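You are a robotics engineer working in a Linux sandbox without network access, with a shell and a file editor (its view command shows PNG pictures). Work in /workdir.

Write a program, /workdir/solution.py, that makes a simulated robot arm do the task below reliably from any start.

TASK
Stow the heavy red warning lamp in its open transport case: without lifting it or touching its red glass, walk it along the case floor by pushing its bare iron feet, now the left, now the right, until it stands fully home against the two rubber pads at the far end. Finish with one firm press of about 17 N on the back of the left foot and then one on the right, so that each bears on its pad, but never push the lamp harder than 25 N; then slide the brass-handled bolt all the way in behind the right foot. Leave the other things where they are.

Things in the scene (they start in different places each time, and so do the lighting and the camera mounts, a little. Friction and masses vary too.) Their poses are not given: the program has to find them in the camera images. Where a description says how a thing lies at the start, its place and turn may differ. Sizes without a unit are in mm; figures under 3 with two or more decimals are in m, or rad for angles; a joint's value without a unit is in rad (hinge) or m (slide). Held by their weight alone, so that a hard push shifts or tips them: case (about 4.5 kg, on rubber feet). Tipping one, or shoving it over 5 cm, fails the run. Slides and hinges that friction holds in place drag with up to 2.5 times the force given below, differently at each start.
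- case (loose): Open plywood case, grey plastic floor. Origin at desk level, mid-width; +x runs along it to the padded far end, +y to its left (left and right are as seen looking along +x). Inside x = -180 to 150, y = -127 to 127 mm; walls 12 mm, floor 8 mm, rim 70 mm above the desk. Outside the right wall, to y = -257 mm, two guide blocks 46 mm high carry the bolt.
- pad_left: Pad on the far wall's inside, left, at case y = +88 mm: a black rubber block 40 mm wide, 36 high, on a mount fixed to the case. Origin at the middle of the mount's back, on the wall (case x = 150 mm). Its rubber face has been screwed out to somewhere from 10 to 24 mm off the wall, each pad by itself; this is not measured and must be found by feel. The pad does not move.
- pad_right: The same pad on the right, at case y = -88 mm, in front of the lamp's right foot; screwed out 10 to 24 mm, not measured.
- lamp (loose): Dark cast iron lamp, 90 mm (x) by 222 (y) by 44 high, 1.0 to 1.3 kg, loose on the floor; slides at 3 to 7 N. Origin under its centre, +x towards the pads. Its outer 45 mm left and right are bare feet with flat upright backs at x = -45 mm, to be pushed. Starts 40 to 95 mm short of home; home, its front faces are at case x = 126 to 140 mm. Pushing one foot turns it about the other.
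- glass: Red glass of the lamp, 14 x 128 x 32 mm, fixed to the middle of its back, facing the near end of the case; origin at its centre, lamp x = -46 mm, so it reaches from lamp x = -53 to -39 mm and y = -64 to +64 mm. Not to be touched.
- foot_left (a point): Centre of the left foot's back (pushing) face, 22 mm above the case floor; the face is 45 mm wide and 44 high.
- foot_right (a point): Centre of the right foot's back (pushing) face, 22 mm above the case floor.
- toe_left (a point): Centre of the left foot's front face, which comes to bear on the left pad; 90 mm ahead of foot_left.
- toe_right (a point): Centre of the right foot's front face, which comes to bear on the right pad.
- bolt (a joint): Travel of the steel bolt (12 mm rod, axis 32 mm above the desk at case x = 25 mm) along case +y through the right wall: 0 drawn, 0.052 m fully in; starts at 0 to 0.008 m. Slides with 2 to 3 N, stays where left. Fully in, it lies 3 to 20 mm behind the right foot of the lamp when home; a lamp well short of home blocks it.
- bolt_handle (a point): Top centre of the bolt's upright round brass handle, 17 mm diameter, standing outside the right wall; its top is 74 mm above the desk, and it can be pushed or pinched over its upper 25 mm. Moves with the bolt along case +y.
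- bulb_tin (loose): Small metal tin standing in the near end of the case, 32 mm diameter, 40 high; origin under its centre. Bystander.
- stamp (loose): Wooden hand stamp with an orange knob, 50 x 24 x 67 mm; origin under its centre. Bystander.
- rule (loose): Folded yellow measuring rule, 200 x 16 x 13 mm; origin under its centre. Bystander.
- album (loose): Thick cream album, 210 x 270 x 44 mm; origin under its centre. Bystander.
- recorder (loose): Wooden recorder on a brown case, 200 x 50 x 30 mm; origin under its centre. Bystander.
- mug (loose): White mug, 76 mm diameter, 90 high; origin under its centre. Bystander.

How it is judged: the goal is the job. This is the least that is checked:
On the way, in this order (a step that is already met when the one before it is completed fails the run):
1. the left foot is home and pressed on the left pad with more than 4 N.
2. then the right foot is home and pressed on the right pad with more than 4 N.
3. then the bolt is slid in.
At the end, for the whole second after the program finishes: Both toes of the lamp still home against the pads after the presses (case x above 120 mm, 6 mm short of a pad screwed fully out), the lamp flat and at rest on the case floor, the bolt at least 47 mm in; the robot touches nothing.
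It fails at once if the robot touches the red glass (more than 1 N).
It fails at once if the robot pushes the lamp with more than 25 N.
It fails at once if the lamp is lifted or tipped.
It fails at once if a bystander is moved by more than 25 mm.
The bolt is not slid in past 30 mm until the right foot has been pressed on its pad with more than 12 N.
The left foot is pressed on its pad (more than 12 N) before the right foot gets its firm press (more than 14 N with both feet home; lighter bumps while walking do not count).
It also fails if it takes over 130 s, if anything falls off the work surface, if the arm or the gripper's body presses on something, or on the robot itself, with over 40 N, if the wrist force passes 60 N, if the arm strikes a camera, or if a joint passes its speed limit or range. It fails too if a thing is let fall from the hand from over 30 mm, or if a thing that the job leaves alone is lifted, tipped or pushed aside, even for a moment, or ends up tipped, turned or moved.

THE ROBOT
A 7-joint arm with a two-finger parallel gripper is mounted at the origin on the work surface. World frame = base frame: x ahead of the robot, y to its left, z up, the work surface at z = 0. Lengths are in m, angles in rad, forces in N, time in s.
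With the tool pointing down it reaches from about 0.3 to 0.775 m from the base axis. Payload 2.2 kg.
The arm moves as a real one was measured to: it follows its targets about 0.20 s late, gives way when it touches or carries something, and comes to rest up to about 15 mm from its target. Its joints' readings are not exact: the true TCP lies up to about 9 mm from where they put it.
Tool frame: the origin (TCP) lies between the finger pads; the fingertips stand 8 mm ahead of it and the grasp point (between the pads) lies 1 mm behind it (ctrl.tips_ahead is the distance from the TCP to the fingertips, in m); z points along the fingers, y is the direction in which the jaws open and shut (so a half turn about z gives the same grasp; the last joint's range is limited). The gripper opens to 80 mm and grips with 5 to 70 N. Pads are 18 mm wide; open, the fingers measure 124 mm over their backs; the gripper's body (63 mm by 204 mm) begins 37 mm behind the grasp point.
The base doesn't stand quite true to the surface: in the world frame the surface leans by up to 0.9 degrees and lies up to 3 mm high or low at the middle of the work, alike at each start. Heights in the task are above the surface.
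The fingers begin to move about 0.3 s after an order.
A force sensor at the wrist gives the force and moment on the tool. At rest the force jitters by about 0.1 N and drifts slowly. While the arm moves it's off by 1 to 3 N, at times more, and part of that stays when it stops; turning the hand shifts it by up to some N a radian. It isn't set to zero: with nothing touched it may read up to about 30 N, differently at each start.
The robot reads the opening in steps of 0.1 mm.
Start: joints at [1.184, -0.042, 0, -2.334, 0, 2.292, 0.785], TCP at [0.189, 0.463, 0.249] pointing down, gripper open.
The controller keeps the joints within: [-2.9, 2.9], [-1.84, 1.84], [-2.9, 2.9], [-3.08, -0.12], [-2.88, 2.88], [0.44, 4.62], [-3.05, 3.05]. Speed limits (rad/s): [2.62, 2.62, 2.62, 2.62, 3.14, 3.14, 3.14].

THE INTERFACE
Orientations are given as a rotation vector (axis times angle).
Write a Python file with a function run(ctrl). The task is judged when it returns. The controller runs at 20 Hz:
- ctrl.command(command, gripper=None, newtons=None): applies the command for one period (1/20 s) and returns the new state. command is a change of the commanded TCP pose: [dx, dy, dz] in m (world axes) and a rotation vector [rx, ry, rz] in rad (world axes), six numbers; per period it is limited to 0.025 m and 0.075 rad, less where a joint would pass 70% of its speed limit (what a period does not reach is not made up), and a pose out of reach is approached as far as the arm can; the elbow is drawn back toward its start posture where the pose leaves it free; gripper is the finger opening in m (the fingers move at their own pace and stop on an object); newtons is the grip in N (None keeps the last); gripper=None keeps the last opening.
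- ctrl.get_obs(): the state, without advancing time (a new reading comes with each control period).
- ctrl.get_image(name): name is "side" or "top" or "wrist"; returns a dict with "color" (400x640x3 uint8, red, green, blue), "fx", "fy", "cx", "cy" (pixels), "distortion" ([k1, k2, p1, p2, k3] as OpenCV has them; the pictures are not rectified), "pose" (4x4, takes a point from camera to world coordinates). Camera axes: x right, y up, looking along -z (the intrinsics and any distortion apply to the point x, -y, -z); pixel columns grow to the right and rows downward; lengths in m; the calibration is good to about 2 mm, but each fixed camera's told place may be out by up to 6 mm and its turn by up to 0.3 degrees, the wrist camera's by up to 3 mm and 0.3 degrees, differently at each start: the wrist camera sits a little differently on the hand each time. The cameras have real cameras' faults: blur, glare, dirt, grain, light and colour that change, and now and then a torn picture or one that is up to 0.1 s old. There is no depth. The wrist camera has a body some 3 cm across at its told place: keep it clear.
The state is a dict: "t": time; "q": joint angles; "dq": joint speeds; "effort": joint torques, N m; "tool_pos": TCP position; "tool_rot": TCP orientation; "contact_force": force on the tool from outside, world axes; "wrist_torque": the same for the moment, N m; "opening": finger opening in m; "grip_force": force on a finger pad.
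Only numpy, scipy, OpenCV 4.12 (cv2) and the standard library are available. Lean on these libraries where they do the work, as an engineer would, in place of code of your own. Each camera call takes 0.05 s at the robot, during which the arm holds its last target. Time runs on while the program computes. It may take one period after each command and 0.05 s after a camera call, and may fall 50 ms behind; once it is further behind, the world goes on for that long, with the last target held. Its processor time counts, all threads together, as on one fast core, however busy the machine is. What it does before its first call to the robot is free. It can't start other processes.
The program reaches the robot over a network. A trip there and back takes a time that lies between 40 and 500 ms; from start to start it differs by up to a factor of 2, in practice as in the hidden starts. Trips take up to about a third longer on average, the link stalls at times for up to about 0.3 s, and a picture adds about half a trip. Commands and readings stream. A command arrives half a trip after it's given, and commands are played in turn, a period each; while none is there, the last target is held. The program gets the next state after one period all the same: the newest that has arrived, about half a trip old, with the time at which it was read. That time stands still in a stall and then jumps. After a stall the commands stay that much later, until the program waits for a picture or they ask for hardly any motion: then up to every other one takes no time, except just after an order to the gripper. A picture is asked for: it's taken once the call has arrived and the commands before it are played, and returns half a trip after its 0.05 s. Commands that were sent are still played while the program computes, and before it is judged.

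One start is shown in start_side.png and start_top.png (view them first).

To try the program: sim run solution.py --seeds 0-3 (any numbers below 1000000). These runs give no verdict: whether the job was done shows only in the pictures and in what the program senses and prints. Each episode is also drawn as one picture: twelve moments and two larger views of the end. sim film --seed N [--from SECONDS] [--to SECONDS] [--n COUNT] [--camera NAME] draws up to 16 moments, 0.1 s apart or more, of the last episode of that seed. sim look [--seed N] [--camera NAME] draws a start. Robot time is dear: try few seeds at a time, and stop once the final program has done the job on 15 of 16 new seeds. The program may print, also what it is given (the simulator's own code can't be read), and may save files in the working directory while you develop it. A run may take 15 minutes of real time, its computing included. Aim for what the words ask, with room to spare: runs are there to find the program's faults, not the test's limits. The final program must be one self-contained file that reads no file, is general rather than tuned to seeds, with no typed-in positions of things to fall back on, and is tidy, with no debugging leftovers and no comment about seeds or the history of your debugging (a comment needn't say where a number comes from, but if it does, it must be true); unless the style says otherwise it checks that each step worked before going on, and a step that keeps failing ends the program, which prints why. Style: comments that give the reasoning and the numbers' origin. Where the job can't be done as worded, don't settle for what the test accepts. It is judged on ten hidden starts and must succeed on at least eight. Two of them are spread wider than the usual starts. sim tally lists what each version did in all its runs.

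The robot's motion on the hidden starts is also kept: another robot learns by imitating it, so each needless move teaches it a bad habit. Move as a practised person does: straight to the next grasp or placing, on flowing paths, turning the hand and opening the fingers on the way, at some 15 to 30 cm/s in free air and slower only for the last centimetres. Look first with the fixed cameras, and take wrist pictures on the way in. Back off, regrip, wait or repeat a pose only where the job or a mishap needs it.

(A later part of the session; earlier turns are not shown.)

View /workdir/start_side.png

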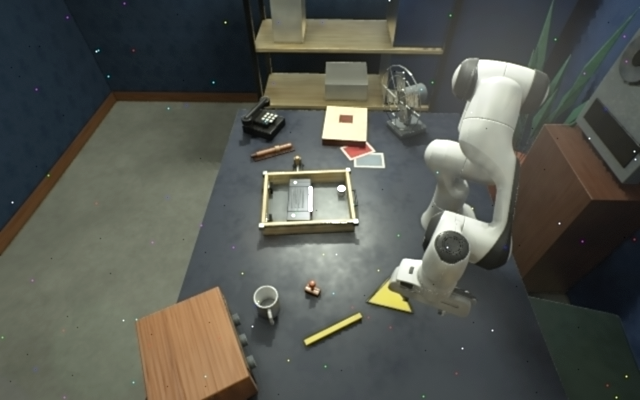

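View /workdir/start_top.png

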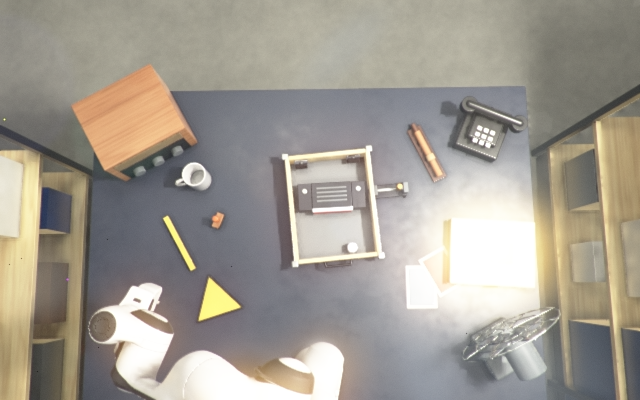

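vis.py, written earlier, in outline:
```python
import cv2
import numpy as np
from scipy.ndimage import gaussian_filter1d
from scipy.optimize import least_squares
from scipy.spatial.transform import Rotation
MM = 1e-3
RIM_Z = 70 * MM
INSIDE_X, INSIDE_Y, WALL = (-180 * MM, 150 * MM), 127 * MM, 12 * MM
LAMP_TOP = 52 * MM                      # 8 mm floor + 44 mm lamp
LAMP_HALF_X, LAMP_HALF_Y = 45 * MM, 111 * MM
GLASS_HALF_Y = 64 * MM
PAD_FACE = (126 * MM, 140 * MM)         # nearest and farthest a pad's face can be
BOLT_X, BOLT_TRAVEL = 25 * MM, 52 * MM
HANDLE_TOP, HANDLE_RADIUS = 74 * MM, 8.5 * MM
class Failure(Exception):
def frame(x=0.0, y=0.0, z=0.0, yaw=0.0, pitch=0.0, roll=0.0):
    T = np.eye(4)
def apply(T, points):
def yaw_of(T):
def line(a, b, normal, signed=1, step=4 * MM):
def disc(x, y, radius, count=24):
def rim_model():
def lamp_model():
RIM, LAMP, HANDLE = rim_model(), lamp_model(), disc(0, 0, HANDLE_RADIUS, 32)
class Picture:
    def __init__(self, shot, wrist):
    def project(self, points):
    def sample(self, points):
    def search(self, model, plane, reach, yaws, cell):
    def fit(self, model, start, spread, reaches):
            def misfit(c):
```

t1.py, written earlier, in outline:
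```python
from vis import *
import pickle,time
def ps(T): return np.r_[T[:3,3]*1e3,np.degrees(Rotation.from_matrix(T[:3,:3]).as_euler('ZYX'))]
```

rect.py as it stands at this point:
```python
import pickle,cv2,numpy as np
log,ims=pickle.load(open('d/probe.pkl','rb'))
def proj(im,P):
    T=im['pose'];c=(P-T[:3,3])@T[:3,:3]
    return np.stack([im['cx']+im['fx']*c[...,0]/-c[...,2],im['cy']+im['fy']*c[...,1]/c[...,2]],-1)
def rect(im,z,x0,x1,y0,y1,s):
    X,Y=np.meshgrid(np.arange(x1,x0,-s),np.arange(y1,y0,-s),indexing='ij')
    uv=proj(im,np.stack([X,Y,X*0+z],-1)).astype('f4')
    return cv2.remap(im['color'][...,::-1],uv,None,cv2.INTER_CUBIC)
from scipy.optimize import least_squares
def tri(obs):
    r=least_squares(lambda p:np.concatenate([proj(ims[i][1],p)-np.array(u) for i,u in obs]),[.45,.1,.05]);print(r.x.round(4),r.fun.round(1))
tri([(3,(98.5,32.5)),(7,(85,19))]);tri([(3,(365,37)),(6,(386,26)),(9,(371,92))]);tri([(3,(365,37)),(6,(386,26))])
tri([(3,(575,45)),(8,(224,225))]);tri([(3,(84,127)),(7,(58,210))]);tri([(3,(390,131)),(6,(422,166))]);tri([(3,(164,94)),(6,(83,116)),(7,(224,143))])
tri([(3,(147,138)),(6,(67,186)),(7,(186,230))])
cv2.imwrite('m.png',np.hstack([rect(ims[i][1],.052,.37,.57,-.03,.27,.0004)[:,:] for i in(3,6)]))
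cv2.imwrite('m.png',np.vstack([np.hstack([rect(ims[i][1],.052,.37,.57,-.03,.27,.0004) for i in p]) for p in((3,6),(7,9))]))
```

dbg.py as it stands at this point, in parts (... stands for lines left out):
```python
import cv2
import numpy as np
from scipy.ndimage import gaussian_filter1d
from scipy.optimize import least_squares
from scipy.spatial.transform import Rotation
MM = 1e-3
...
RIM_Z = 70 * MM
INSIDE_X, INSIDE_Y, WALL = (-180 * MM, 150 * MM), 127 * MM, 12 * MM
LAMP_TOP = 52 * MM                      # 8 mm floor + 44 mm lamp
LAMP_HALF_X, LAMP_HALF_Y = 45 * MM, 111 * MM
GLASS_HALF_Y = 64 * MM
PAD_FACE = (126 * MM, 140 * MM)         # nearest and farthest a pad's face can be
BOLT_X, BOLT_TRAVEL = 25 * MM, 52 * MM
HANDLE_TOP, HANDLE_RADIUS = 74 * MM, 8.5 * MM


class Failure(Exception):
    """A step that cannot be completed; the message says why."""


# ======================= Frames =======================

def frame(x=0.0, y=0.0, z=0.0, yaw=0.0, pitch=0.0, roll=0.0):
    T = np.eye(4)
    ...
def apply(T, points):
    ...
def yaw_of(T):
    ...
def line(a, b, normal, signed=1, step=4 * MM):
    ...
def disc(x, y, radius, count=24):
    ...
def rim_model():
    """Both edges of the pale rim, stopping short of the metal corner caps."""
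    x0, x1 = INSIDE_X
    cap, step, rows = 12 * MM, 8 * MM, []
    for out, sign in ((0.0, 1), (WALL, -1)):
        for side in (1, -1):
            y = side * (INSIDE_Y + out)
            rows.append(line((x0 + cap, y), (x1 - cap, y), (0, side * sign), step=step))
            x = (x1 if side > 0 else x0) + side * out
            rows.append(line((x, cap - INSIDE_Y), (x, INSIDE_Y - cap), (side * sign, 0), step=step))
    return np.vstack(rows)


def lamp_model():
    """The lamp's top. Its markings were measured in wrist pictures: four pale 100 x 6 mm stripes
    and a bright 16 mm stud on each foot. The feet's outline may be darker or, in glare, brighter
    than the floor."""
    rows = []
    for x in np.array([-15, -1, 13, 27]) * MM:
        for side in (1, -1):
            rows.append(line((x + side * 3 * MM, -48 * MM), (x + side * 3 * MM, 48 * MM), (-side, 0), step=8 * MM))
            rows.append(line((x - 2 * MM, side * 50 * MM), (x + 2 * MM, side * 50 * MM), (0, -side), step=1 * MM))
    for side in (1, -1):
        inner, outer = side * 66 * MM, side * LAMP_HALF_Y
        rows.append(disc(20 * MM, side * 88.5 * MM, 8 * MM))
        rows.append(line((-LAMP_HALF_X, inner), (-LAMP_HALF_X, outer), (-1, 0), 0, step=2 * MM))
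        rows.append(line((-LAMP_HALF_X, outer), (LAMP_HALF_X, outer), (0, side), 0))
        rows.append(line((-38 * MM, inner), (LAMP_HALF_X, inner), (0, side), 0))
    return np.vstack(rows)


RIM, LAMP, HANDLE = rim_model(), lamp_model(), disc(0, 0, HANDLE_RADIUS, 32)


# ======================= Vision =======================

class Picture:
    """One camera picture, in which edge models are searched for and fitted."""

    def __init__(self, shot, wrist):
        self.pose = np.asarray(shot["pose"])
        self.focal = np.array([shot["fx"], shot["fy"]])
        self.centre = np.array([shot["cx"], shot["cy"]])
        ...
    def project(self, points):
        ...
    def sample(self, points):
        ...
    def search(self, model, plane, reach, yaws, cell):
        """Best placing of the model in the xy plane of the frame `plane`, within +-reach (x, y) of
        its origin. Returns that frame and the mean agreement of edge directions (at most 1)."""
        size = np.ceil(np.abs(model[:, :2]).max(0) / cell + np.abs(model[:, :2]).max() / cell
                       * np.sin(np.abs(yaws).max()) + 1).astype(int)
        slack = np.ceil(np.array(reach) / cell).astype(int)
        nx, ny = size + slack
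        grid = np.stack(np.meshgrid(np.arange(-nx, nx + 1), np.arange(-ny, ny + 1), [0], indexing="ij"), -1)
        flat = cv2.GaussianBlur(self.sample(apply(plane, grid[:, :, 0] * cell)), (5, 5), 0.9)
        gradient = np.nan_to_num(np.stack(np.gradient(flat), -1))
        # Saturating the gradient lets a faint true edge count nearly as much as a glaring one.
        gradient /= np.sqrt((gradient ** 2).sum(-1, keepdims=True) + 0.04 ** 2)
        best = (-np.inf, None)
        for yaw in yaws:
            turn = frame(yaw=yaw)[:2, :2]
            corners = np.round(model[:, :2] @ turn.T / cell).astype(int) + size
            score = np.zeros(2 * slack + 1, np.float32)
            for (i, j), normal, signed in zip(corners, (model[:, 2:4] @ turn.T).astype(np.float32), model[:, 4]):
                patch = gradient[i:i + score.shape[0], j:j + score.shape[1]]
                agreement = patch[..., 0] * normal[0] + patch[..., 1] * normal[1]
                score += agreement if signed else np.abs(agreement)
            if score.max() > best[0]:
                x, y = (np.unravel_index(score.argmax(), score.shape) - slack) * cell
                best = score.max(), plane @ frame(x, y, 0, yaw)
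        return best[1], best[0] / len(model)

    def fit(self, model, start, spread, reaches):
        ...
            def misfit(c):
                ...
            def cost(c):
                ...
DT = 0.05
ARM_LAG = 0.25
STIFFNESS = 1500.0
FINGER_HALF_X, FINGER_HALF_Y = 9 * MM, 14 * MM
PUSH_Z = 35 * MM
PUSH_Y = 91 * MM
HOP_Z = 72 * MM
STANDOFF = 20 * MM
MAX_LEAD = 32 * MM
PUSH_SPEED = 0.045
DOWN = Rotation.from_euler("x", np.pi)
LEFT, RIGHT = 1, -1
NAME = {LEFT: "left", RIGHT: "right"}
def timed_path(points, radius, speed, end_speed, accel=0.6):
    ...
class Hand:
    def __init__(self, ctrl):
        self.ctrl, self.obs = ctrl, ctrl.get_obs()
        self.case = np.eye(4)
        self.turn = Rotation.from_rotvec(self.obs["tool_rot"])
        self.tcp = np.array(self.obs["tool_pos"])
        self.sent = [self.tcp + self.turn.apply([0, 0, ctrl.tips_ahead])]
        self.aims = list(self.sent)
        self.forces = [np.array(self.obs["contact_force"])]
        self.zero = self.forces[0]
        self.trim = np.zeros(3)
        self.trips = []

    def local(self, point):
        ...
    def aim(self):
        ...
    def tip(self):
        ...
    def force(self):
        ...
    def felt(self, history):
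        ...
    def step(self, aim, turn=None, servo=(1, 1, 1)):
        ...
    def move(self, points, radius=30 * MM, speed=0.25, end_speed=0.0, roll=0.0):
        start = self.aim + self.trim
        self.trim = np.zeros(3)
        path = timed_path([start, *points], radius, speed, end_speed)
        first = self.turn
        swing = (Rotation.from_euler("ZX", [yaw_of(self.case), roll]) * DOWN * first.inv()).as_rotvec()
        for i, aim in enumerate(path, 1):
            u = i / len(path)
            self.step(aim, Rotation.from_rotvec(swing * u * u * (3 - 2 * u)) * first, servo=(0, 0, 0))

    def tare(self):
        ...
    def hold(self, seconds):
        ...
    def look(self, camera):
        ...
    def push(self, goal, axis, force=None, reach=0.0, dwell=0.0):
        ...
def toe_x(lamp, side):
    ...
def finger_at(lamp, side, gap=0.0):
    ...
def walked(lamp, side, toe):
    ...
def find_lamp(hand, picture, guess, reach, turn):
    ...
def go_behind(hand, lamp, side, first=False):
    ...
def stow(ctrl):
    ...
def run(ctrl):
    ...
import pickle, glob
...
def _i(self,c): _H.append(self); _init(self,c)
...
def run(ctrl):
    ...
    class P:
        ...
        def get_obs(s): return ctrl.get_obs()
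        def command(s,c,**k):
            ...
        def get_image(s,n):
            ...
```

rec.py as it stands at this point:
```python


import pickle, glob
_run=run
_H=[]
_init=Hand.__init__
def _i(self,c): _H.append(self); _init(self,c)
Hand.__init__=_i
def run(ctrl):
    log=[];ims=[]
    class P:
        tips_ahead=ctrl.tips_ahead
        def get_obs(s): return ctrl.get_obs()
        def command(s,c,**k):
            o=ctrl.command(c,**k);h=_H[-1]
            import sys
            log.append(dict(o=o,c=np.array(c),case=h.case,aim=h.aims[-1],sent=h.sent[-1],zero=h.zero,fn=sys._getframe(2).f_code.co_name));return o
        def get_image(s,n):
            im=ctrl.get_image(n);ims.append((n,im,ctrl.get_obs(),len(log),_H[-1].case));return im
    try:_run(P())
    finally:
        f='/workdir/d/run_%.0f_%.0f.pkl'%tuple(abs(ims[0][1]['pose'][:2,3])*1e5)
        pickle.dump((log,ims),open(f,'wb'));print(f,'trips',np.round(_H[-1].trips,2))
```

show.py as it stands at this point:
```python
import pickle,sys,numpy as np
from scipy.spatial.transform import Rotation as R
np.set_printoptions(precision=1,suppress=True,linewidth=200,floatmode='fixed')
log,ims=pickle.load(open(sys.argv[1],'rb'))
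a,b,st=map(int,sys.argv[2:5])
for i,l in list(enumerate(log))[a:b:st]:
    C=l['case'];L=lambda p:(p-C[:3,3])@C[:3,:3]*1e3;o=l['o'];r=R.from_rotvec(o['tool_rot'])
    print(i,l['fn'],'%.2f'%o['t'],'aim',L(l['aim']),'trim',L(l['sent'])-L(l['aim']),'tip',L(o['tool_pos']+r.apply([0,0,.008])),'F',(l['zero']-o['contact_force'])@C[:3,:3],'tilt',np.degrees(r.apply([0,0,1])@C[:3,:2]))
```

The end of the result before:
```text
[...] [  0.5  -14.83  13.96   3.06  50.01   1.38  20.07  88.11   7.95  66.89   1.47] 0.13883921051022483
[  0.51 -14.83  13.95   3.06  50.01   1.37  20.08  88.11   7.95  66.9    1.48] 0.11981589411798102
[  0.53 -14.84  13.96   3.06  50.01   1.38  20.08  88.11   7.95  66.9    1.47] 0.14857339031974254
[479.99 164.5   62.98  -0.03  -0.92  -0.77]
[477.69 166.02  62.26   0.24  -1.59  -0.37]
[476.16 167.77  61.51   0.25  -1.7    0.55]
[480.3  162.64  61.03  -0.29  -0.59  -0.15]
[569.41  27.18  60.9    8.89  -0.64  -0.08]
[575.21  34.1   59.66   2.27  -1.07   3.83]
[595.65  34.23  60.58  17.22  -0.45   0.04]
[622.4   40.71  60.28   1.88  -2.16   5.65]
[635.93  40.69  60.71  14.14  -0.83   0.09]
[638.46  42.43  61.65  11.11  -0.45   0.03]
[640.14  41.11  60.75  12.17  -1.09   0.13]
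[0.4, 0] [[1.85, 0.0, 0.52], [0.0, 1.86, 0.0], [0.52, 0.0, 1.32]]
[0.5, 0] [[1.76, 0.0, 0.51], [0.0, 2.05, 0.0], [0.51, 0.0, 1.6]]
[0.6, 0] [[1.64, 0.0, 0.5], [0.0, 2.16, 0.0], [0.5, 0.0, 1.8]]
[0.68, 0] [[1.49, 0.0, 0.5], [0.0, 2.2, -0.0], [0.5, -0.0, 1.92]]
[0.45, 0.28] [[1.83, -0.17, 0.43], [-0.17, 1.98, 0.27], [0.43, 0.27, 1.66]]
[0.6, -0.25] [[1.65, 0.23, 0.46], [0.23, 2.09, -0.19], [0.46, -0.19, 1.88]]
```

```bash
cd /workdir; mkdir -p looks; for s in $(seq 100 135); do f=$(sim look --seed $s --camera top | sed 's/picture: //'); mv $f looks/$s.png; done
cat > t2.py <<'E'
from vis import *
import pickle,glob,time
from t1 import ps
log,ims=pickle.load(open('d/probe.pkl','rb'));out=[]
for f in sorted(glob.glob('looks/*.png')):
    s=dict(ims[0][1]);s['color']=cv2.imread(f)[...,::-1].copy()
    p=Picture(s,False);t=time.time();T,sc=p.search(RIM[::2],frame(.52,0,RIM_Z),(.2,.3),np.radians(np.arange(-40,41,2)),.004);print(f,ps(T)[[0,1,3]],round(sc,2),round(time.time()-t,2))
    X,Y=np.meshgrid(np.arange(.18,-.21,-.0015),np.arange(.16,-.27,-.0015),indexing='ij')
    I=cv2.remap(s['color'][...,::-1],p.project(apply(T,np.stack([X,Y,X*0-.02],-1))).astype('f4'),None,cv2.INTER_CUBIC)
    I[int(.29/.0015),::3]=(0,0,255);out.append(I)
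cv2.imwrite('m.png',np.vstack([np.hstack(out[i:i+6]) for i in range(0,36,6)]))
E
python3 t2.py
```

View /workdir/m.png

```text
looks/100.png [484.  48.  10.] 0.98 0.43
looks/101.png [ 516. -100.    2.] 0.97 0.41
looks/102.png [456. -28.  -4.] 0.96 0.43
looks/103.png [552.  84.  10.] 0.96 0.39
looks/104.png [552. -20. -10.] 0.98 0.42
looks/105.png [508.  16.   2.] 0.97 0.41
looks/106.png [560. -16.  -2.] 0.98 0.41
looks/107.png [548.  40.   2.] 0.93 0.35
looks/108.png [ 536. -128.   -4.] 0.97 0.28
looks/109.png [480.  72.   8.] 0.96 0.38
looks/110.png [472.   4.   4.] 0.98 0.42
looks/111.png [ 464. -104.    4.] 0.96 0.45
looks/112.png [528.  96. -10.] 0.94 0.39
looks/113.png [520. -32.  -8.] 0.95 0.4
looks/114.png [480. -64.   4.] 0.98 0.41
looks/115.png [484.  20.  -6.] 0.96 0.38
looks/116.png [512. -64.  12.] 0.95 0.38
looks/117.png [504.  16.  -2.] 0.98 0.4
looks/118.png [456.  36.  -8.] 0.91 0.43
looks/119.png [484.  32.  -2.] 0.94 0.38
looks/120.png [ 512. -148.    4.] 0.96 0.39
looks/121.png [472.  16.   2.] 0.98 0.41
looks/122.png [524. -48.  -6.] 0.97 0.41
looks/123.png [444. -48.  -6.] 0.96 0.43
looks/124.png [488.  72.   6.] 0.97 0.41
looks/125.png [524. -88.  -8.] 0.97 0.4
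looks/126.png [448. 164.  12.] 0.96 0.41
looks/127.png [504. -16.  10.] 0.97 0.47
looks/128.png [460. 124.  -2.] 0.92 0.41
looks/129.png [480.  16. -10.] 0.96 0.41
looks/130.png [444.  28.  -4.] 0.97 0.39
looks/131.png [504.  88.  -6.] 0.92 0.35
looks/132.png [536.  44.  10.] 0.96 0.4
looks/133.png [488. -84.  -2.] 0.98 0.36
looks/134.png [476.  56.   8.] 0.97 0.29
looks/135.png [448.  12.  12.] 0.97 0.33
```

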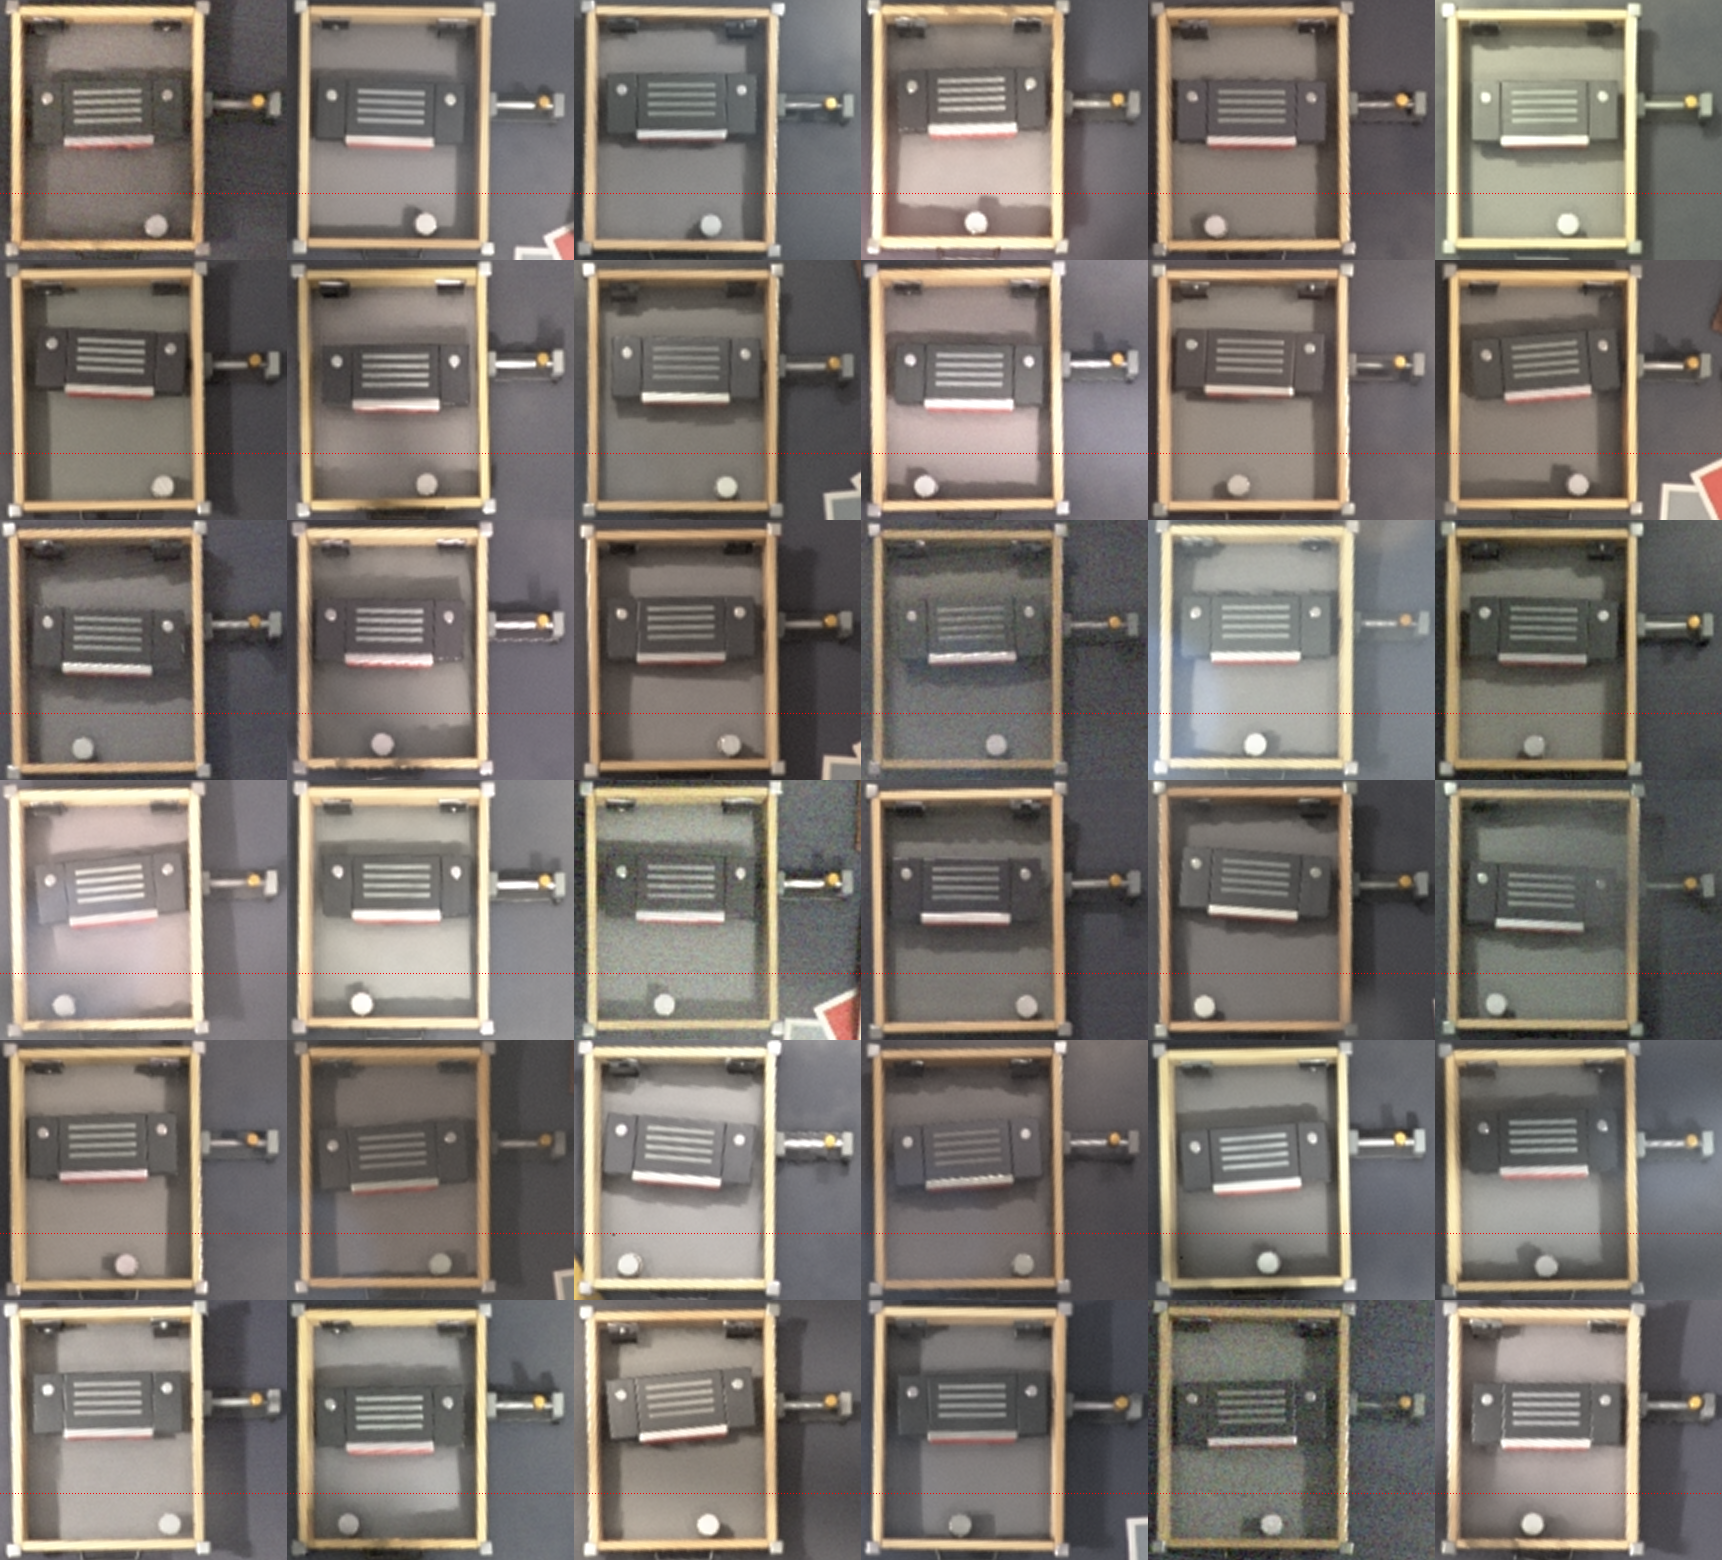

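```bash
cd /workdir; cat > solution.py <<'E'
"""Walk the warning lamp home in its case, press each foot on its pad, and shoot the bolt.

The top camera finds the case. One wrist picture on the way in then places case, lamp and bolt
handle in the frame of the arm's own readings, so that the errors of those readings cancel. The
shut fingers push with their flat side, hopping over the glass from foot to foot. The pads and
the bolt's end stop are found by feel. Positions are in the case frame unless said otherwise.
"""
import cv2
import numpy as np
from scipy.ndimage import gaussian_filter1d
from scipy.optimize import least_squares
from scipy.spatial.transform import Rotation

MM = 1e-3
X, Y, Z = 0, 1, 2
LEFT, RIGHT = 1, -1
NAME = {LEFT: "left", RIGHT: "right"}

# ---- Sizes from the task description ----
RIM_Z, WALL = 70 * MM, 12 * MM
INSIDE_X, INSIDE_Y = (-180 * MM, 150 * MM), 127 * MM
LAMP_TOP = 52 * MM                      # 8 mm floor + 44 mm lamp
LAMP_HALF_X, LAMP_HALF_Y = 45 * MM, 111 * MM
FOOT_Y = 88.5 * MM                      # middle of a foot, in the lamp's frame
PAD_NEAR, PAD_FAR = 126 * MM, 140 * MM  # range of a pad's face
BOLT_X, BOLT_TRAVEL, BOLT_START = 25 * MM, 52 * MM, 8 * MM
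BOLT_SPAN = (-257 * MM, -139 * MM)      # the handle stands between outer guide block and wall
HANDLE_TOP, HANDLE_RADIUS = 74 * MM, 8.5 * MM

# ---- The arm and hand ----
DT = 0.05
ARM_LAG = 0.25          # the stated 0.2 s, plus the period in which a command is played
COMPLIANCE = 2.0 * MM   # per newton; measured by pressing on a pad
SLACK = 6 * MM          # measured: friction keeps the tip this far behind its target in a push
RISE = 0.2              # measured: a blocked push in x also bears down, unless its target climbs
                        # about 0.3 mm per mm; a little less keeps the lamp held on the floor
FINGER_HALF = (9 * MM, 14 * MM)     # shut fingertips along x and y; y measured in wrist pictures
DOWN = Rotation.from_euler("x", np.pi)

# ---- The plan ----
PUSH_Z = 33 * MM        # fingertips 19 mm down the foot's back, gripper's body 9 mm above the rim
PUSH_Y = 91 * MM        # in line with the pad, and the fingers 13 mm clear of the glass
MAX_Y = 100 * MM        # the fingers are 22 mm half wide at the rim: this leaves 5 mm to the wall
HOP_Z = 76 * MM         # 24 mm over the lamp, of which the arm's lag uses up to 10
BOLT_Z = 57 * MM        # between the guide blocks' top (46 mm) and the handle's (74 mm)
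CLEAR_Z = 102 * MM      # well over rim and handle
STANDOFF = 20 * MM      # the fingers come down this far short of what they are to push
MAX_LEAD = 32 * MM      # one foot ahead of the other: 10 degrees, the lamp still clear of the walls
FREE_SPEED, PUSH_SPEED, CREEP_SPEED = 0.27, 0.045, 0.012
TOUCH_FORCE = 10.0      # above the lamp's drag (7 N at most), below a firm press (14 N)
PRESS_FORCE = 17.5      # the press ends on coming within FORCE_BAND of this
BOLT_FORCE = 14.0       # well above the bolt's drag (7.5 N at most)
FORCE_BAND = 1.0
TRIES = 3


class Failure(Exception):
    """A step that cannot be completed; the message says why."""


# ======================= Frames =======================

def frame(x=0.0, y=0.0, z=0.0, yaw=0.0, pitch=0.0, roll=0.0):
    T = np.eye(4)
    T[:3, :3] = Rotation.from_euler("ZYX", [yaw, pitch, roll]).as_matrix()
    T[:3, 3] = x, y, z
    return T


def apply(T, points):
    return np.asarray(points) @ T[:3, :3].T + T[:3, 3]


def yaw_of(T):
    return np.arctan2(T[1, 0], T[0, 0])


# ======================= Edge models =======================
# A model is a table of points on edges in one level plane, one row each: x, y, the unit normal
# towards the brighter side, and 1 if that side is sure to be the brighter one (else 0).

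def line(a, b, normal, step, signed=1):
    count = max(2, int(np.hypot(*np.subtract(b, a)) / step))
    points = np.linspace(a, b, 2 * count + 1)[1::2]
    return np.hstack([points, np.tile([*normal, signed], (count, 1))])


def disc(x, y, radius, count=32):
    a = np.linspace(0, 2 * np.pi, count, endpoint=False)
    return np.c_[x + radius * np.cos(a), y + radius * np.sin(a), -np.cos(a), -np.sin(a), np.ones(count)]


def rim_model():
    """Both edges of the pale rim, stopping short of the metal corner caps."""
    near, far = INSIDE_X
    cap, rows = 12 * MM, []
    for out, sign in ((0.0, 1), (WALL, -1)):
        for side in (1, -1):
            y = side * (INSIDE_Y + out)
            rows.append(line((near + cap, y), (far - cap, y), (0, side * sign), 8 * MM))
            x = (far if side > 0 else near) + side * out
            rows.append(line((x, cap - INSIDE_Y), (x, INSIDE_Y - cap), (side * sign, 0), 8 * MM))
    return np.vstack(rows)


def lamp_model():
    """The lamp's top, as measured in wrist pictures: four pale 100 x 6 mm ribs, a bright 16 mm
    stud on each foot, and the feet's outline, which a bevel makes look 1 mm smaller all round.
    The feet may be darker than their surroundings or, in glare, brighter."""
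    rows = []
    for side in (LEFT, RIGHT):
        for x in np.array([-15, -1, 13, 27]) * MM:
            edge, end = x + side * 3 * MM, side * 50 * MM
            rows.append(line((edge, -48 * MM), (edge, 48 * MM), (-side, 0), 6 * MM))
            rows.append(line((x - 2 * MM, end), (x + 2 * MM, end), (0, -side), 1 * MM))
        back, inner, outer = MM - LAMP_HALF_X, side * 67 * MM, side * (LAMP_HALF_Y - MM)
        rows.append(disc(20 * MM, side * 88 * MM, 8 * MM))
        rows.append(line((back, inner), (back, outer), (-1, 0), 2 * MM, signed=0))
        rows.append(line((back, outer), (-back, outer), (0, side), 6 * MM, signed=0))
        rows.append(line((back, inner), (-back, inner), (0, side), 4 * MM, signed=0))
    return np.vstack(rows)


RIM, LAMP, HANDLE = rim_model(), lamp_model(), disc(0, 0, HANDLE_RADIUS)


# ======================= Vision =======================

class Picture:
    """One camera picture, in which edge models are searched for and fitted."""

    def __init__(self, shot, wrist):
        self.pose = np.asarray(shot["pose"])
        self.focal = np.array([shot["fx"], shot["fy"]])
        self.centre = np.array([shot["cx"], shot["cy"]])
        self.distortion = shot["distortion"]
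        # The median removes hot pixels; logarithms make an edge in shadow count like one in light.
        red, green, blue = cv2.split(np.log(20 + cv2.medianBlur(shot["color"], 3).astype(np.float32)))
        if wrist:
            red[305:, 255:500] = np.nan         # the shut fingers cover this part
        # Red and green carry the contrast of the wood against the blue desk.
        self.light = 0.6 * red + 0.4 * green
        self.brass = 0.5 * self.light + red - blue

    def project(self, points):
        c = (points - self.pose[:3, 3]) @ self.pose[:3, :3]
        x, y = c[..., 0] / -c[..., 2], c[..., 1] / c[..., 2]
        k1, k2, p1, p2, k3 = self.distortion
        r2 = x * x + y * y
        radial = 1 + r2 * (k1 + r2 * (k2 + r2 * k3))
        u = x * radial + 2 * p1 * x * y + p2 * (r2 + 2 * x * x)
        v = y * radial + 2 * p2 * x * y + p1 * (r2 + 2 * y * y)
        return self.centre + self.focal * np.stack([u, v], -1)

    def sample(self, channel, points):
        """The channel's values at a 2-D grid of world points; NaN where they are not in view."""
        return cv2.remap(channel, self.project(points).astype(np.float32), None, cv2.INTER_LINEAR,
                         borderMode=cv2.BORDER_CONSTANT, borderValue=np.nan)

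    def search(self, channel, model, plane, reach, yaws, cell, faint=0.04):
        """Best placing of the model in the xy plane of the frame `plane`, within +-reach (x, y) of
        its origin. Returns that frame and the mean agreement of edge directions (at most 1)."""
        turns = [frame(yaw=yaw)[:2, :2] for yaw in yaws]
        cells = np.round([model[:, :2] @ turn.T / cell for turn in turns]).astype(int)
        size = np.abs(cells).max((0, 1)) + 1
        slack = np.ceil(np.array(reach) / cell).astype(int)
        nx, ny = size + slack
        grid = np.moveaxis(np.mgrid[-nx:nx + 1, -ny:ny + 1, 0:1], 0, -1)[:, :, 0] * cell
        flat = cv2.GaussianBlur(self.sample(channel, apply(plane, grid)), (5, 5), 0.9)
        gradient = np.nan_to_num(np.stack(np.gradient(flat)))
        # Saturating the gradient above `faint` keeps one glaring edge from outvoting the rest.
        gradient /= np.sqrt((gradient ** 2).sum(0) + faint ** 2)
        rows, columns = 2 * slack + 1
        scores = np.zeros((len(yaws), rows, columns), np.float32)
        for score, turn, places in zip(scores, turns, cells + size):
            for (i, j), (a, b), signed in zip(places, (model[:, 2:4] @ turn.T).tolist(), model[:, 4]):
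                gx, gy = gradient[:, i:i + rows, j:j + columns]
                agreement = a * gx + b * gy
                score += agreement if signed else np.abs(agreement)
        k, *place = np.unravel_index(scores.argmax(), scores.shape)
        return plane @ frame(*(place - slack) * cell, 0, yaws[k]), scores.max() / len(model)

    def fit(self, model, start, spread, reaches):
        """Refine the frame `start` by pulling the model on to the strongest edges within each of
        `reaches` in turn. `spread` is how far x, y, z, yaw, pitch and roll may be out.
        Returns the frame and the share of the edge points in view that agree with it."""
        points = np.c_[model[:, :2], np.zeros(len(model))]
        normals = np.c_[model[:, 2:4], np.zeros(len(model))]
        change = np.zeros(6)
        for reach in reaches:
            T = start @ frame(*change * spread)
            offsets, step = np.linspace(-reach, reach, 41, retstep=True)
            profile = self.sample(self.light, apply(T, points[:, None] + offsets[:, None] * normals[:, None]))
            slope = np.gradient(gaussian_filter1d(profile, 0.4 * MM / step, axis=1), step / MM, axis=1)
            in_view = np.isfinite(slope).all(1)
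            slope = np.nan_to_num(np.where(model[:, 4:] > 0, slope, np.abs(slope)))
            peak = slope.argmax(1)
            found = in_view & (slope.max(1) > 0.02) & (peak > 0) & (peak < len(offsets) - 1)
            if found.sum() < 12:
                return start, 0.0
            p, n = points[found], normals[found]
            seen = self.project(apply(T, p + offsets[peak[found], None] * n))
            # Only the distance across an edge is measured; `across` turns pixels into mm of it.
            at = self.project(apply(T, p))
            along = self.project(apply(T, p + np.cross(n, [0, 0, MM]))) - at
            across = along[:, ::-1] * [1, -1]
            across /= (across * (self.project(apply(T, p + n * MM)) - at)).sum(1, keepdims=True)

            def misfit(c):
                return (across * (self.project(apply(start @ frame(*c * spread), p)) - seen)).sum(1)

            def cost(c):
                # Points on a wrong edge are discounted (Cauchy loss), but the prior must not be.
                # It is weighted up because the points of one edge share their errors.
                e, scale = misfit(c), reach / MM / 3
                return np.r_[np.sign(e) * scale * np.sqrt(np.log1p((e / scale) ** 2)), 2 * c]

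            change = least_squares(cost, change, max_nfev=10).x
        return start @ frame(*change * spread), (np.abs(misfit(change)) < 1.2).sum() / in_view.sum()


# Each finder returns None if the picture does not bear its answer out.

def find_case_roughly(picture):
    """The case (world frame) in the top picture: anywhere in reach, its far end away from the arm."""
    rim, score = picture.search(picture.light, RIM[::2], frame(0.52, 0, RIM_Z), (0.22, 0.34),
                                np.radians(np.arange(-40, 41, 2)), 4 * MM)
    return rim @ frame(z=-RIM_Z) if score > 0.55 else None


def find_case(picture, rough):
    """The case (world frame) in a wrist picture. The top camera's and the joints' errors add up
    to some 25 mm, in height too; the rim's apparent size gives the height."""
    rim, _ = picture.search(picture.light, RIM, rough @ frame(z=RIM_Z), (36 * MM, 36 * MM),
                            np.radians(np.arange(-3, 4)), 3 * MM)
    rim, share = picture.fit(RIM, rim, [0.02, 0.02, 0.02, 0.05, 0.01, 0.01], np.array([8, 5, 3, 2]) * MM)
    return rim @ frame(z=-RIM_Z) if share > 0.6 else None


def find_lamp(picture, case, guess, reach, turn):
    """The frame of the lamp's top, within +-reach (x, y) and +-turn of the guess."""
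    top, _ = picture.search(picture.light, LAMP, case @ guess, reach,
                            np.arange(-turn, turn + 0.01, 0.025), 1.25 * MM)
    top, share = picture.fit(LAMP, top, [0.01, 0.01, 0.005, 0.05, 0.003, 0.003], [3 * MM, 2 * MM])
    lamp = np.linalg.inv(case) @ top
    if share < 0.55 or abs(lamp[Z, 3] - LAMP_TOP) > 8 * MM:
        return None
    return frame(lamp[X, 3], lamp[Y, 3], LAMP_TOP, yaw_of(lamp))


def find_handle(picture, case):
    """Centre (x, y) of the brass handle's top."""
    middle, half = np.mean(BOLT_SPAN), np.ptp(BOLT_SPAN) / 2 - 2 * HANDLE_RADIUS
    top, score = picture.search(picture.brass, HANDLE, case @ frame(BOLT_X, middle, HANDLE_TOP),
                                (6 * MM, half), [0.0], 1 * MM, faint=0.1)
    return (np.linalg.inv(case) @ top)[:2, 3] if score > 0.4 else None


# ======================= Motion =======================

def timed_path(points, end_speed, radius=30 * MM, accel=0.6):
    """Positions, one per period, along a polyline with rounded corners: from rest to `end_speed`,
    as fast as FREE_SPEED and the acceleration, along and across the path, allow."""
    points = np.array(points, float)
    pieces, u = [points[:1]], np.linspace(0, 1, 25)[:, None]
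    for a, b, c in zip(points, points[1:], points[2:]):
        enter, leave = (b + (p - b) * radius / max(2 * radius, np.linalg.norm(p - b)) for p in (a, c))
        pieces.append((1 - u) ** 2 * enter + 2 * u * (1 - u) * b + u ** 2 * leave)
    curve = np.vstack(pieces + [points[-1:]])
    length = np.r_[0, np.cumsum(np.linalg.norm(np.diff(curve, axis=0), axis=1))]
    s, ds = np.linspace(0, length[-1], max(5, int(length[-1] / MM)), retstep=True)
    curve = np.stack([np.interp(s, length, c) for c in curve.T], 1)
    bend = np.linalg.norm(np.gradient(np.gradient(curve, ds, axis=0), ds, axis=0), axis=1)
    v = np.minimum(FREE_SPEED, np.sqrt(accel / (bend + 1e-6)))
    v[0], v[-1] = 0.0, end_speed
    v = np.sqrt((v ** 2 + 2 * accel * np.abs(s[:, None] - s)).min(1))
    t = np.r_[0, np.cumsum(2 * ds / (v[1:] + v[:-1]))]
    ticks = np.linspace(0, t[-1], int(np.ceil(t[-1] / DT)) + 1)[1:]
    return np.stack([np.interp(ticks, t, c) for c in curve.T], 1)


class Hand:
    """Moves the shut fingertips in the case frame, across the link's delay."""

    def __init__(self, ctrl):
        self.ctrl, self.obs = ctrl, ctrl.get_obs()
        self.case = np.eye(4)
        self.ahead = np.array([0, 0, ctrl.tips_ahead])
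        self.tcp = np.array(self.obs["tool_pos"])               # commanded position and turn
        self.turn = Rotation.from_rotvec(self.obs["tool_rot"])
        self.sent = [self.tcp + self.turn.apply(self.ahead)]    # every tip target so far, world frame
        self.forces = [np.array(self.obs["contact_force"])]
        self.zero = self.forces[0]
        self.trips = []
        self.axis = None                                        # of the push not yet backed off from

    def local(self, points):
        return (points - self.case[:3, 3]) @ self.case[:3, :3]

    @property
    def target(self):
        return self.local(self.sent[-1])

    @property
    def tip(self):
        return self.local(self.obs["tool_pos"] + Rotation.from_rotvec(self.obs["tool_rot"]).apply(self.ahead))

    @property
    def force(self):
        """The force with which the hand pushes."""
        return (self.zero - np.mean(self.forces[-3:], 0)) @ self.case[:3, :3]

    def answered(self):
        """The targets to which the newest reading answers: a round trip plus the arm's lag old."""
        trip = round(np.median(self.trips) / DT)
        ages = range(trip, trip + round(2 * ARM_LAG / DT))
        return self.local(np.array([self.sent[max(0, len(self.sent) - 1 - age)] for age in ages]))

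    def look(self, camera):
        before = self.ctrl.get_obs()["t"]
        shot = self.ctrl.get_image(camera)
        self.obs = self.ctrl.get_obs()
        if camera == "wrist":
            # A picture takes a period and one and a half trips, which measures the link.
            self.trips.append(np.clip((self.obs["t"] - before - DT) / 1.5, 0.04, 0.7))
        return Picture(shot, camera == "wrist")

    def step(self, target, turn=None):
        turn = self.turn if turn is None else turn
        self.sent.append(apply(self.case, target))
        tcp = self.sent[-1] - turn.apply(self.ahead)
        change = np.r_[tcp - self.tcp, (turn * self.turn.inv()).as_rotvec()]
        self.obs = self.ctrl.command(change, gripper=0.0, newtons=20)
        self.tcp, self.turn = tcp, turn
        self.forces.append(np.array(self.obs["contact_force"]))

    def settle(self):
        for _ in range(round(ARM_LAG / DT)):
            self.step(self.target)

    def move(self, points, end_speed=0.0, roll=0.0):
        """One flowing move through the points, turning the hand square to the case on the way."""
        path, first = timed_path([self.target, *points], end_speed), self.turn
        swing = (Rotation.from_euler("ZX", [yaw_of(self.case), roll]) * DOWN * first.inv()).as_rotvec()
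        for u, target in zip(np.linspace(0, 1, len(path) + 1)[1:], path):
            self.step(target, Rotation.from_rotvec(swing * u * u * (3 - 2 * u)) * first)

    def way_out(self, height):
        """Waypoints from the last push up to `height`. They unload the fingers before rising,
        because fingers that rise under load would drag the lamp's foot up with them."""
        if self.axis is None:
            return []
        back = np.eye(3)[self.axis] * -10 * MM
        clear, self.axis = self.tip + back, None
        return [clear, np.r_[(clear + back / 2)[:2], height]]

    def withdraw(self):
        route = self.way_out(CLEAR_Z + 20 * MM)
        if route:
            self.move(route)

    def come_behind(self, contact, axis, height):
        """Cross at `height` and come down short of `contact`, ending on the way towards it."""
        landing = contact - np.eye(3)[axis] * STANDOFF
        route = self.way_out(height) + [np.r_[landing[:2], height], landing, (landing + contact) / 2]
        self.move(route, PUSH_SPEED)
        self.axis = axis
        # The readings now arriving are from the crossing, in free air: they zero the force sensor.
        self.zero = np.median(self.forces[-14:], 0)

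    def push(self, goal, force=None, reach=0.0, dwell=0.0):
        """Push the tip on to `goal`, up to which nothing should be in the way. If `force` is given,
        feel on from there, by up to `reach`, until the hand has met that force for `dwell` seconds.
        Returns whether the push ended as asked."""
        axis, start = self.axis, self.target
        free_end = goal[axis] + SLACK
        sideways = np.arange(3) != axis
        s, trim, held = start[axis], np.zeros(3), 0.0
        for _ in range(round(10 / DT)):
            f, tip, answered = self.force, self.tip, self.answered()
            if np.linalg.norm(f[sideways]) > 10:
                return False                    # the fingers have come down on something
            if force is None:
                if f[axis] > TOUCH_FORCE + 2:
                    return False
                if s > free_end - 0.5 * MM:
                    return True
                limit = free_end
            else:
                held = held + DT if f[axis] > force - FORCE_BAND else 0.0
                if held > dwell:
                    return True
                if tip[axis] > goal[axis] + reach:
                    return False
                # The force read is some 0.6 s old. Adding the missing force to the target of that
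                # time, rather than to today's, gives it without overshoot.
                then = answered[:, axis].mean()
                limit = (then if f[axis] > force else max(then, free_end)) + 0.9 * COMPLIANCE * (force - f[axis])
            # Once the target leads the tip by enough for the force, only creep: should the link
            # stall, little is added unseen.
            loaded = force is not None and s - max(tip[axis], goal[axis]) > force * COMPLIANCE
            s += np.clip((limit - s) / 2, -PUSH_SPEED * DT, (CREEP_SPEED if loaded else PUSH_SPEED) * DT)
            target = start + (goal - start) * np.clip((s - start[axis]) / max(free_end - start[axis], SLACK), 0, 1)
            target[axis] = s
            if s <= free_end:
                # Joint friction leaves the tip some mm beside its line. Trim that out, but not
                # from readings of the descent, nor under load, when the tip cannot follow.
                steady = sideways & (np.ptp(answered, axis=0) < 12 * MM)
                trim = np.clip(trim + 0.12 * steady * (answered.mean(0) - tip - trim), -10 * MM, 10 * MM)
            elif axis == X:
                target[Z] += RISE * (s - free_end)
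            self.step(target + trim)
        return False


# ======================= The job =======================

def toe_x(lamp, side):
    return apply(lamp, [LAMP_HALF_X, side * FOOT_Y, 0])[X]


def finger_at(lamp, side):
    """Where the tip is when it touches that foot's back; a turned foot meets the fingers' corner."""
    x, y, _ = apply(lamp, [-LAMP_HALF_X, side * PUSH_Y, 0])
    x -= FINGER_HALF[X] + FINGER_HALF[Y] * abs(np.sin(yaw_of(lamp)))
    return np.array([x, np.clip(y, -MAX_Y, MAX_Y), PUSH_Z])


def walked(lamp, side, toe):
    """The lamp after one toe has gone to x = `toe`, turning about the other. The fingers' grip on
    the foot can also steer it a few mm towards the case's centre line."""
    other = toe_x(lamp, -side)
    yaw = np.arcsin(side * (other - toe) / (2 * FOOT_Y))
    y = lamp[Y, 3] - np.clip(lamp[Y, 3], -3 * MM, 3 * MM)
    return frame((toe + other) / 2 - LAMP_HALF_X * np.cos(yaw), y, LAMP_TOP, yaw)


def felt_toe(hand, lamp, side):
    """Where that toe is, going by the fingers that touch its foot; `lamp` need only be near."""
    return toe_x(lamp, side) + hand.tip[X] - finger_at(lamp, side)[X]


def survey(hand):
    """Find the case, go in above it, and return the lamp and the bolt's handle."""
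    for _ in range(TRIES):
        rough = find_case_roughly(hand.look("top"))
        if rough is not None:
            break
    else:
        raise Failure("the top camera does not show the case")
    hand.case = rough
    # From here, leaning to the right, the wrist camera sees three walls, the lamp and the handle.
    hand.move([[-20 * MM, -10 * MM, 270 * MM]], roll=-0.14)
    hand.settle()
    for _ in range(TRIES):
        picture = hand.look("wrist")
        case = find_case(picture, rough)
        if case is None:
            missing = "case"
            continue
        # The lamp's centre starts between x = -14 and 55 mm.
        lamp = find_lamp(picture, case, frame(20 * MM, 0, LAMP_TOP), (60 * MM, 20 * MM), 0.225)
        handle = find_handle(picture, case)
        if lamp is not None and handle is not None:
            hand.case = case
            return lamp, handle
        missing = "lamp" if lamp is None else "bolt's handle"
    raise Failure(f"the wrist camera does not show the {missing}")


def see_lamp_again(hand, expected):
    """The lamp at the end of a stroke, where the hand has to stop anyway. Where glare hides it,
    the place to which the fingers have pushed it is good enough for the next stroke."""
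    for _ in range(2):
        lamp = find_lamp(hand.look("wrist"), hand.case, expected, (12 * MM, 10 * MM), 0.1)
        if lamp is not None:
            return lamp
    print("The lamp is not clear in the picture; going by the fingers' position.")
    return expected


def feel_pad(hand, lamp, side, force, dwell):
    """With the fingers behind that foot, push it from where `lamp` has it until it bears on its
    pad with the force. Returns the toe's x, which vision and joints give to within some 6 mm."""
    reach = PAD_FAR + 10 * MM - toe_x(lamp, side)
    if not hand.push(finger_at(lamp, side), force, reach, dwell):
        raise Failure(f"the {NAME[side]} foot did not come to bear on its pad")
    toe = felt_toe(hand, lamp, side)
    if toe < PAD_NEAR - 12 * MM:
        raise Failure(f"the {NAME[side]} foot is stuck at x = {toe / MM:.0f} mm, short of its pad")
    return toe


def walk_home(hand, lamp):
    """Equal alternate strokes, as few as MAX_LEAD allows, ending with the left foot touching its
    pad and then the right. Strokes are counted down: number 1 brings the left foot home."""
    home = (PAD_NEAR + PAD_FAR) / 2

    def side_of(stroke):
        return LEFT if stroke % 2 else RIGHT

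    def lead(stroke):
        return (home - toe_x(lamp, -side_of(stroke))) / stroke

    strokes = 1
    while lead(strokes) > MAX_LEAD:
        strokes += 1
    for stroke in range(strokes, -1, -1):
        side = side_of(stroke)
        hand.come_behind(finger_at(lamp, side), X, HOP_Z)
        if stroke > 1:
            toe = toe_x(lamp, -side) + lead(stroke)
            if not hand.push(finger_at(walked(lamp, side, toe), side)):
                raise Failure(f"something blocks the {NAME[side]} foot")
        else:
            # Briskly to just short of the nearest that the pad can be, and on by feel.
            toe = feel_pad(hand, walked(lamp, side, PAD_NEAR - 3 * MM), side, TOUCH_FORCE, 0.1)
        lamp = see_lamp_again(hand, walked(lamp, side, toe))
        if toe_x(lamp, side) < toe - 12 * MM:
            raise Failure(f"the {NAME[side]} foot did not follow the fingers")
    return lamp


def press_feet(hand, lamp):
    for side in (LEFT, RIGHT):
        hand.come_behind(finger_at(lamp, side), X, HOP_Z)
        toe = feel_pad(hand, lamp, side, PRESS_FORCE, 0.3)
        print(f"Pressed the {NAME[side]} foot with {hand.force[X]:.1f} N, toe at x = {toe / MM:.0f} mm.")


def shoot_bolt(hand, handle):
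    """Push the handle with the back of a finger until the bolt meets its end stop."""
    # Depending on how far in the bolt started, the stop is between these two places.
    touch_offset = HANDLE_RADIUS + FINGER_HALF[Y]
    latest = handle[Y] - touch_offset + BOLT_TRAVEL
    earliest = latest - BOLT_START
    margin = 6 * MM                             # for the errors of vision and joints
    for attempt in range(TRIES):
        if attempt:
            hand.withdraw()
            hand.settle()
            handle = find_handle(hand.look("wrist"), hand.case)
            if handle is None:
                raise Failure("the bolt's handle is lost from view")
        contact = np.array([handle[X], handle[Y] - touch_offset, BOLT_Z])
        # After this crossing the tip hangs back in x, as it does in a push.
        hand.come_behind(contact + [SLACK, 0, 0], Y, CLEAR_Z)
        goal = np.array([handle[X] + SLACK, max(earliest - 3 * MM, contact[Y]), BOLT_Z])
        if hand.push(goal, BOLT_FORCE, latest + margin - goal[Y], 0.2) and hand.tip[Y] > earliest - margin:
            print(f"The bolt is on its stop after {(hand.tip[Y] - latest + BOLT_TRAVEL) / MM:.0f} mm.")
            return
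    raise Failure("the bolt does not go all the way in")


def run(ctrl):
    hand = Hand(ctrl)
    try:
        lamp, handle = survey(hand)
        press_feet(hand, walk_home(hand, lamp))
        shoot_bolt(hand, handle)
    except Failure as failure:
        print(f"Stopped: {failure}.")
    hand.withdraw()
E
python3 - <<'E'
s=open('/workdir/solution.py').read()
s=s.replace('''        hand.come_behind(contact + [SLACK, 0, 0], Y, CLEAR_Z)
        goal = np.array([handle[X] + SLACK, max''','''        hand.come_behind(contact, Y, CLEAR_Z, trim=(SLACK, 0, 0))
        goal = np.array([handle[X], max''')
s=s.replace('''def come_behind(self, contact, axis, height):
        """Cross at `height` and come down short of `contact`, ending on the way towards it."""
''','''def come_behind(self, contact, axis, height, trim):
        """Cross at `height` and come down short of `contact`, ending on the way towards it.
        `trim` makes up for the error that joint friction is expected to leave."""
        self.trim = np.array(trim, float)
        contact = contact + self.trim
''')
s=s.replace("        self.trips = []\n","        self.trim = np.zeros(3)\n        self.trips = []\n")
s=s.replace("axis, start = self.axis, self.target\n","axis, trim, start = self.axis, self.trim, self.target - self.trim\n")
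s=s.replace("s, trim, held = start[axis], np.zeros(3), 0.0","s, held = start[axis], 0.0")
s=s.replace("X, HOP_Z)","X, HOP_Z, FOOT_TRIM)").replace("        # After this crossing the tip hangs back in x, as it does in a push.\n","").replace("trim=(SLACK, 0, 0))","BOLT_TRIM)")
s=s.replace("FINGER_HALF = (","FOOT_TRIM = (0, 0, -2 * MM)         # measured: behind a foot the tip stays high of its target,\nBOLT_TRIM = (5 * MM, 0, -2 * MM)    # and beside the handle it also hangs back in x\nFINGER_HALF = (")
open('/workdir/solution.py','w').write(s)
E
cat > rec.py <<'E'


import pickle, sys
_run=run
_H=[]
_init=Hand.__init__
def _i(self,c): _H.append(self); _init(self,c)
Hand.__init__=_i
_S=[]
def _w(f):
    def g(*a,**k):
        r=f(*a,**k);_S.append(round(float(r[1]),2));return r
    return g
Picture.search=_w(Picture.search);Picture.fit=_w(Picture.fit)
def _p(f):
    def g(*a,**k):
        _S.clear();r=f(*a,**k)
        d=None if r is None else (r*1e3).round(1) if r.ndim==1 else np.r_[r[:3,3]*1e3,np.degrees(yaw_of(r))].round(1)
        e='' if f.__name__!='find_lamp' or r is None else 'toes %.1f %.1f guess %.1f %.1f y %.1f tip %s'%(toe_x(r,1)*1e3,toe_x(r,-1)*1e3,toe_x(a[2],1)*1e3,toe_x(a[2],-1)*1e3,a[2][1,3]*1e3,(_H[-1].tip*1e3).round(1))
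        print('%.1f'%_H[-1].obs['t'],f.__name__,d,_S,e);return r
    return g
find_case_roughly,find_case,find_lamp,find_handle=map(_p,(find_case_roughly,find_case,find_lamp,find_handle))
def run(ctrl):
    log=[];ims=[]
    np.set_printoptions(suppress=True)
    class P:
        tips_ahead=ctrl.tips_ahead
        def get_obs(s): return ctrl.get_obs()
        def command(s,c,**k):
            o=ctrl.command(c,**k);h=_H[-1]
            log.append(dict(o=o,c=np.array(c),case=h.case,aim=h.sent[-1],sent=h.sent[-1],zero=h.zero,fn=sys._getframe(2).f_code.co_name));return o
        def get_image(s,n):
            im=ctrl.get_image(n);ims.append((n,im,ctrl.get_obs(),len(log),_H[-1].case));return im
    try:
        _run(P());h=_H[-1];h.settle();find_handle(h.look('wrist'),h.case)
    finally:
        f='/workdir/d/run_%.0f_%.0f.pkl'%tuple(abs(ims[0][1]['pose'][:2,3])*1e5)
        pickle.dump((log,ims),open(f,'wb'));print(f,'trips',np.round(_H[-1].trips,2))
E
sed -i "s/,'trim',L(l\['sent'\])-L(l\['aim'\])//" show.py
cat solution.py rec.py > dbg.py; sim run dbg.py --seeds 2
```

```text
seed 2: ran (35.39 s, 0.23 s of it while the program computed)
  peaks (forces smoothed over 0.04 s; joint_speed as a share of its limit): {'wrist_N': 18.18, 'joint_speed': 0.24}
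  printed:
    0.3 find_case_roughly [548.  28.   0. -10.] [0.97] 
    3.7 find_case [554.2  18.    6.9  -9.9] [0.4, 0.91] 
    3.7 find_lamp [18.5  2.3 52.  -4.9] [0.87, 0.92] toes 70.9 55.7 guess 65.0 65.0 y 0.0 tip [-23.  -11.5 267. ]
    3.7 find_handle [  22. -221.] [0.84] 
    7.4 find_lamp [31.2  7.3 52.   9.8] [0.2, 0.97] toes 60.5 90.5 guess 70.9 102.0 y 0.0 tip [  1.4 -95.7  33.4]
    12.8 find_lamp [62.  -1.1 52.  -8.3] [0.11, 0.96] toes 119.2 93.8 guess 121.4 90.5 y 4.3 tip [ 21.9 100.5  33.4]
    18.3 find_lamp [77.1  1.6 52.   2.6] [0.21, 0.87] toes 118.1 126.1 guess 119.2 127.7 y 0.0 tip [ 28.5 -93.   34.1]
    Pressed the left foot with 17.8 N, toe at x = 124 mm.
    Pressed the right foot with 17.9 N, toe at x = 129 mm.
    The bolt is on its stop after 50 mm.
    33.9 find_handle [  23. -174.] [0.76] 
    /workdir/d/run_29366_5260.pkl trips [0.3  0.33 0.34 0.3  0.31]
seed 2 drawn, picture: /workdir/pics/film_3_2.png
1 run
```

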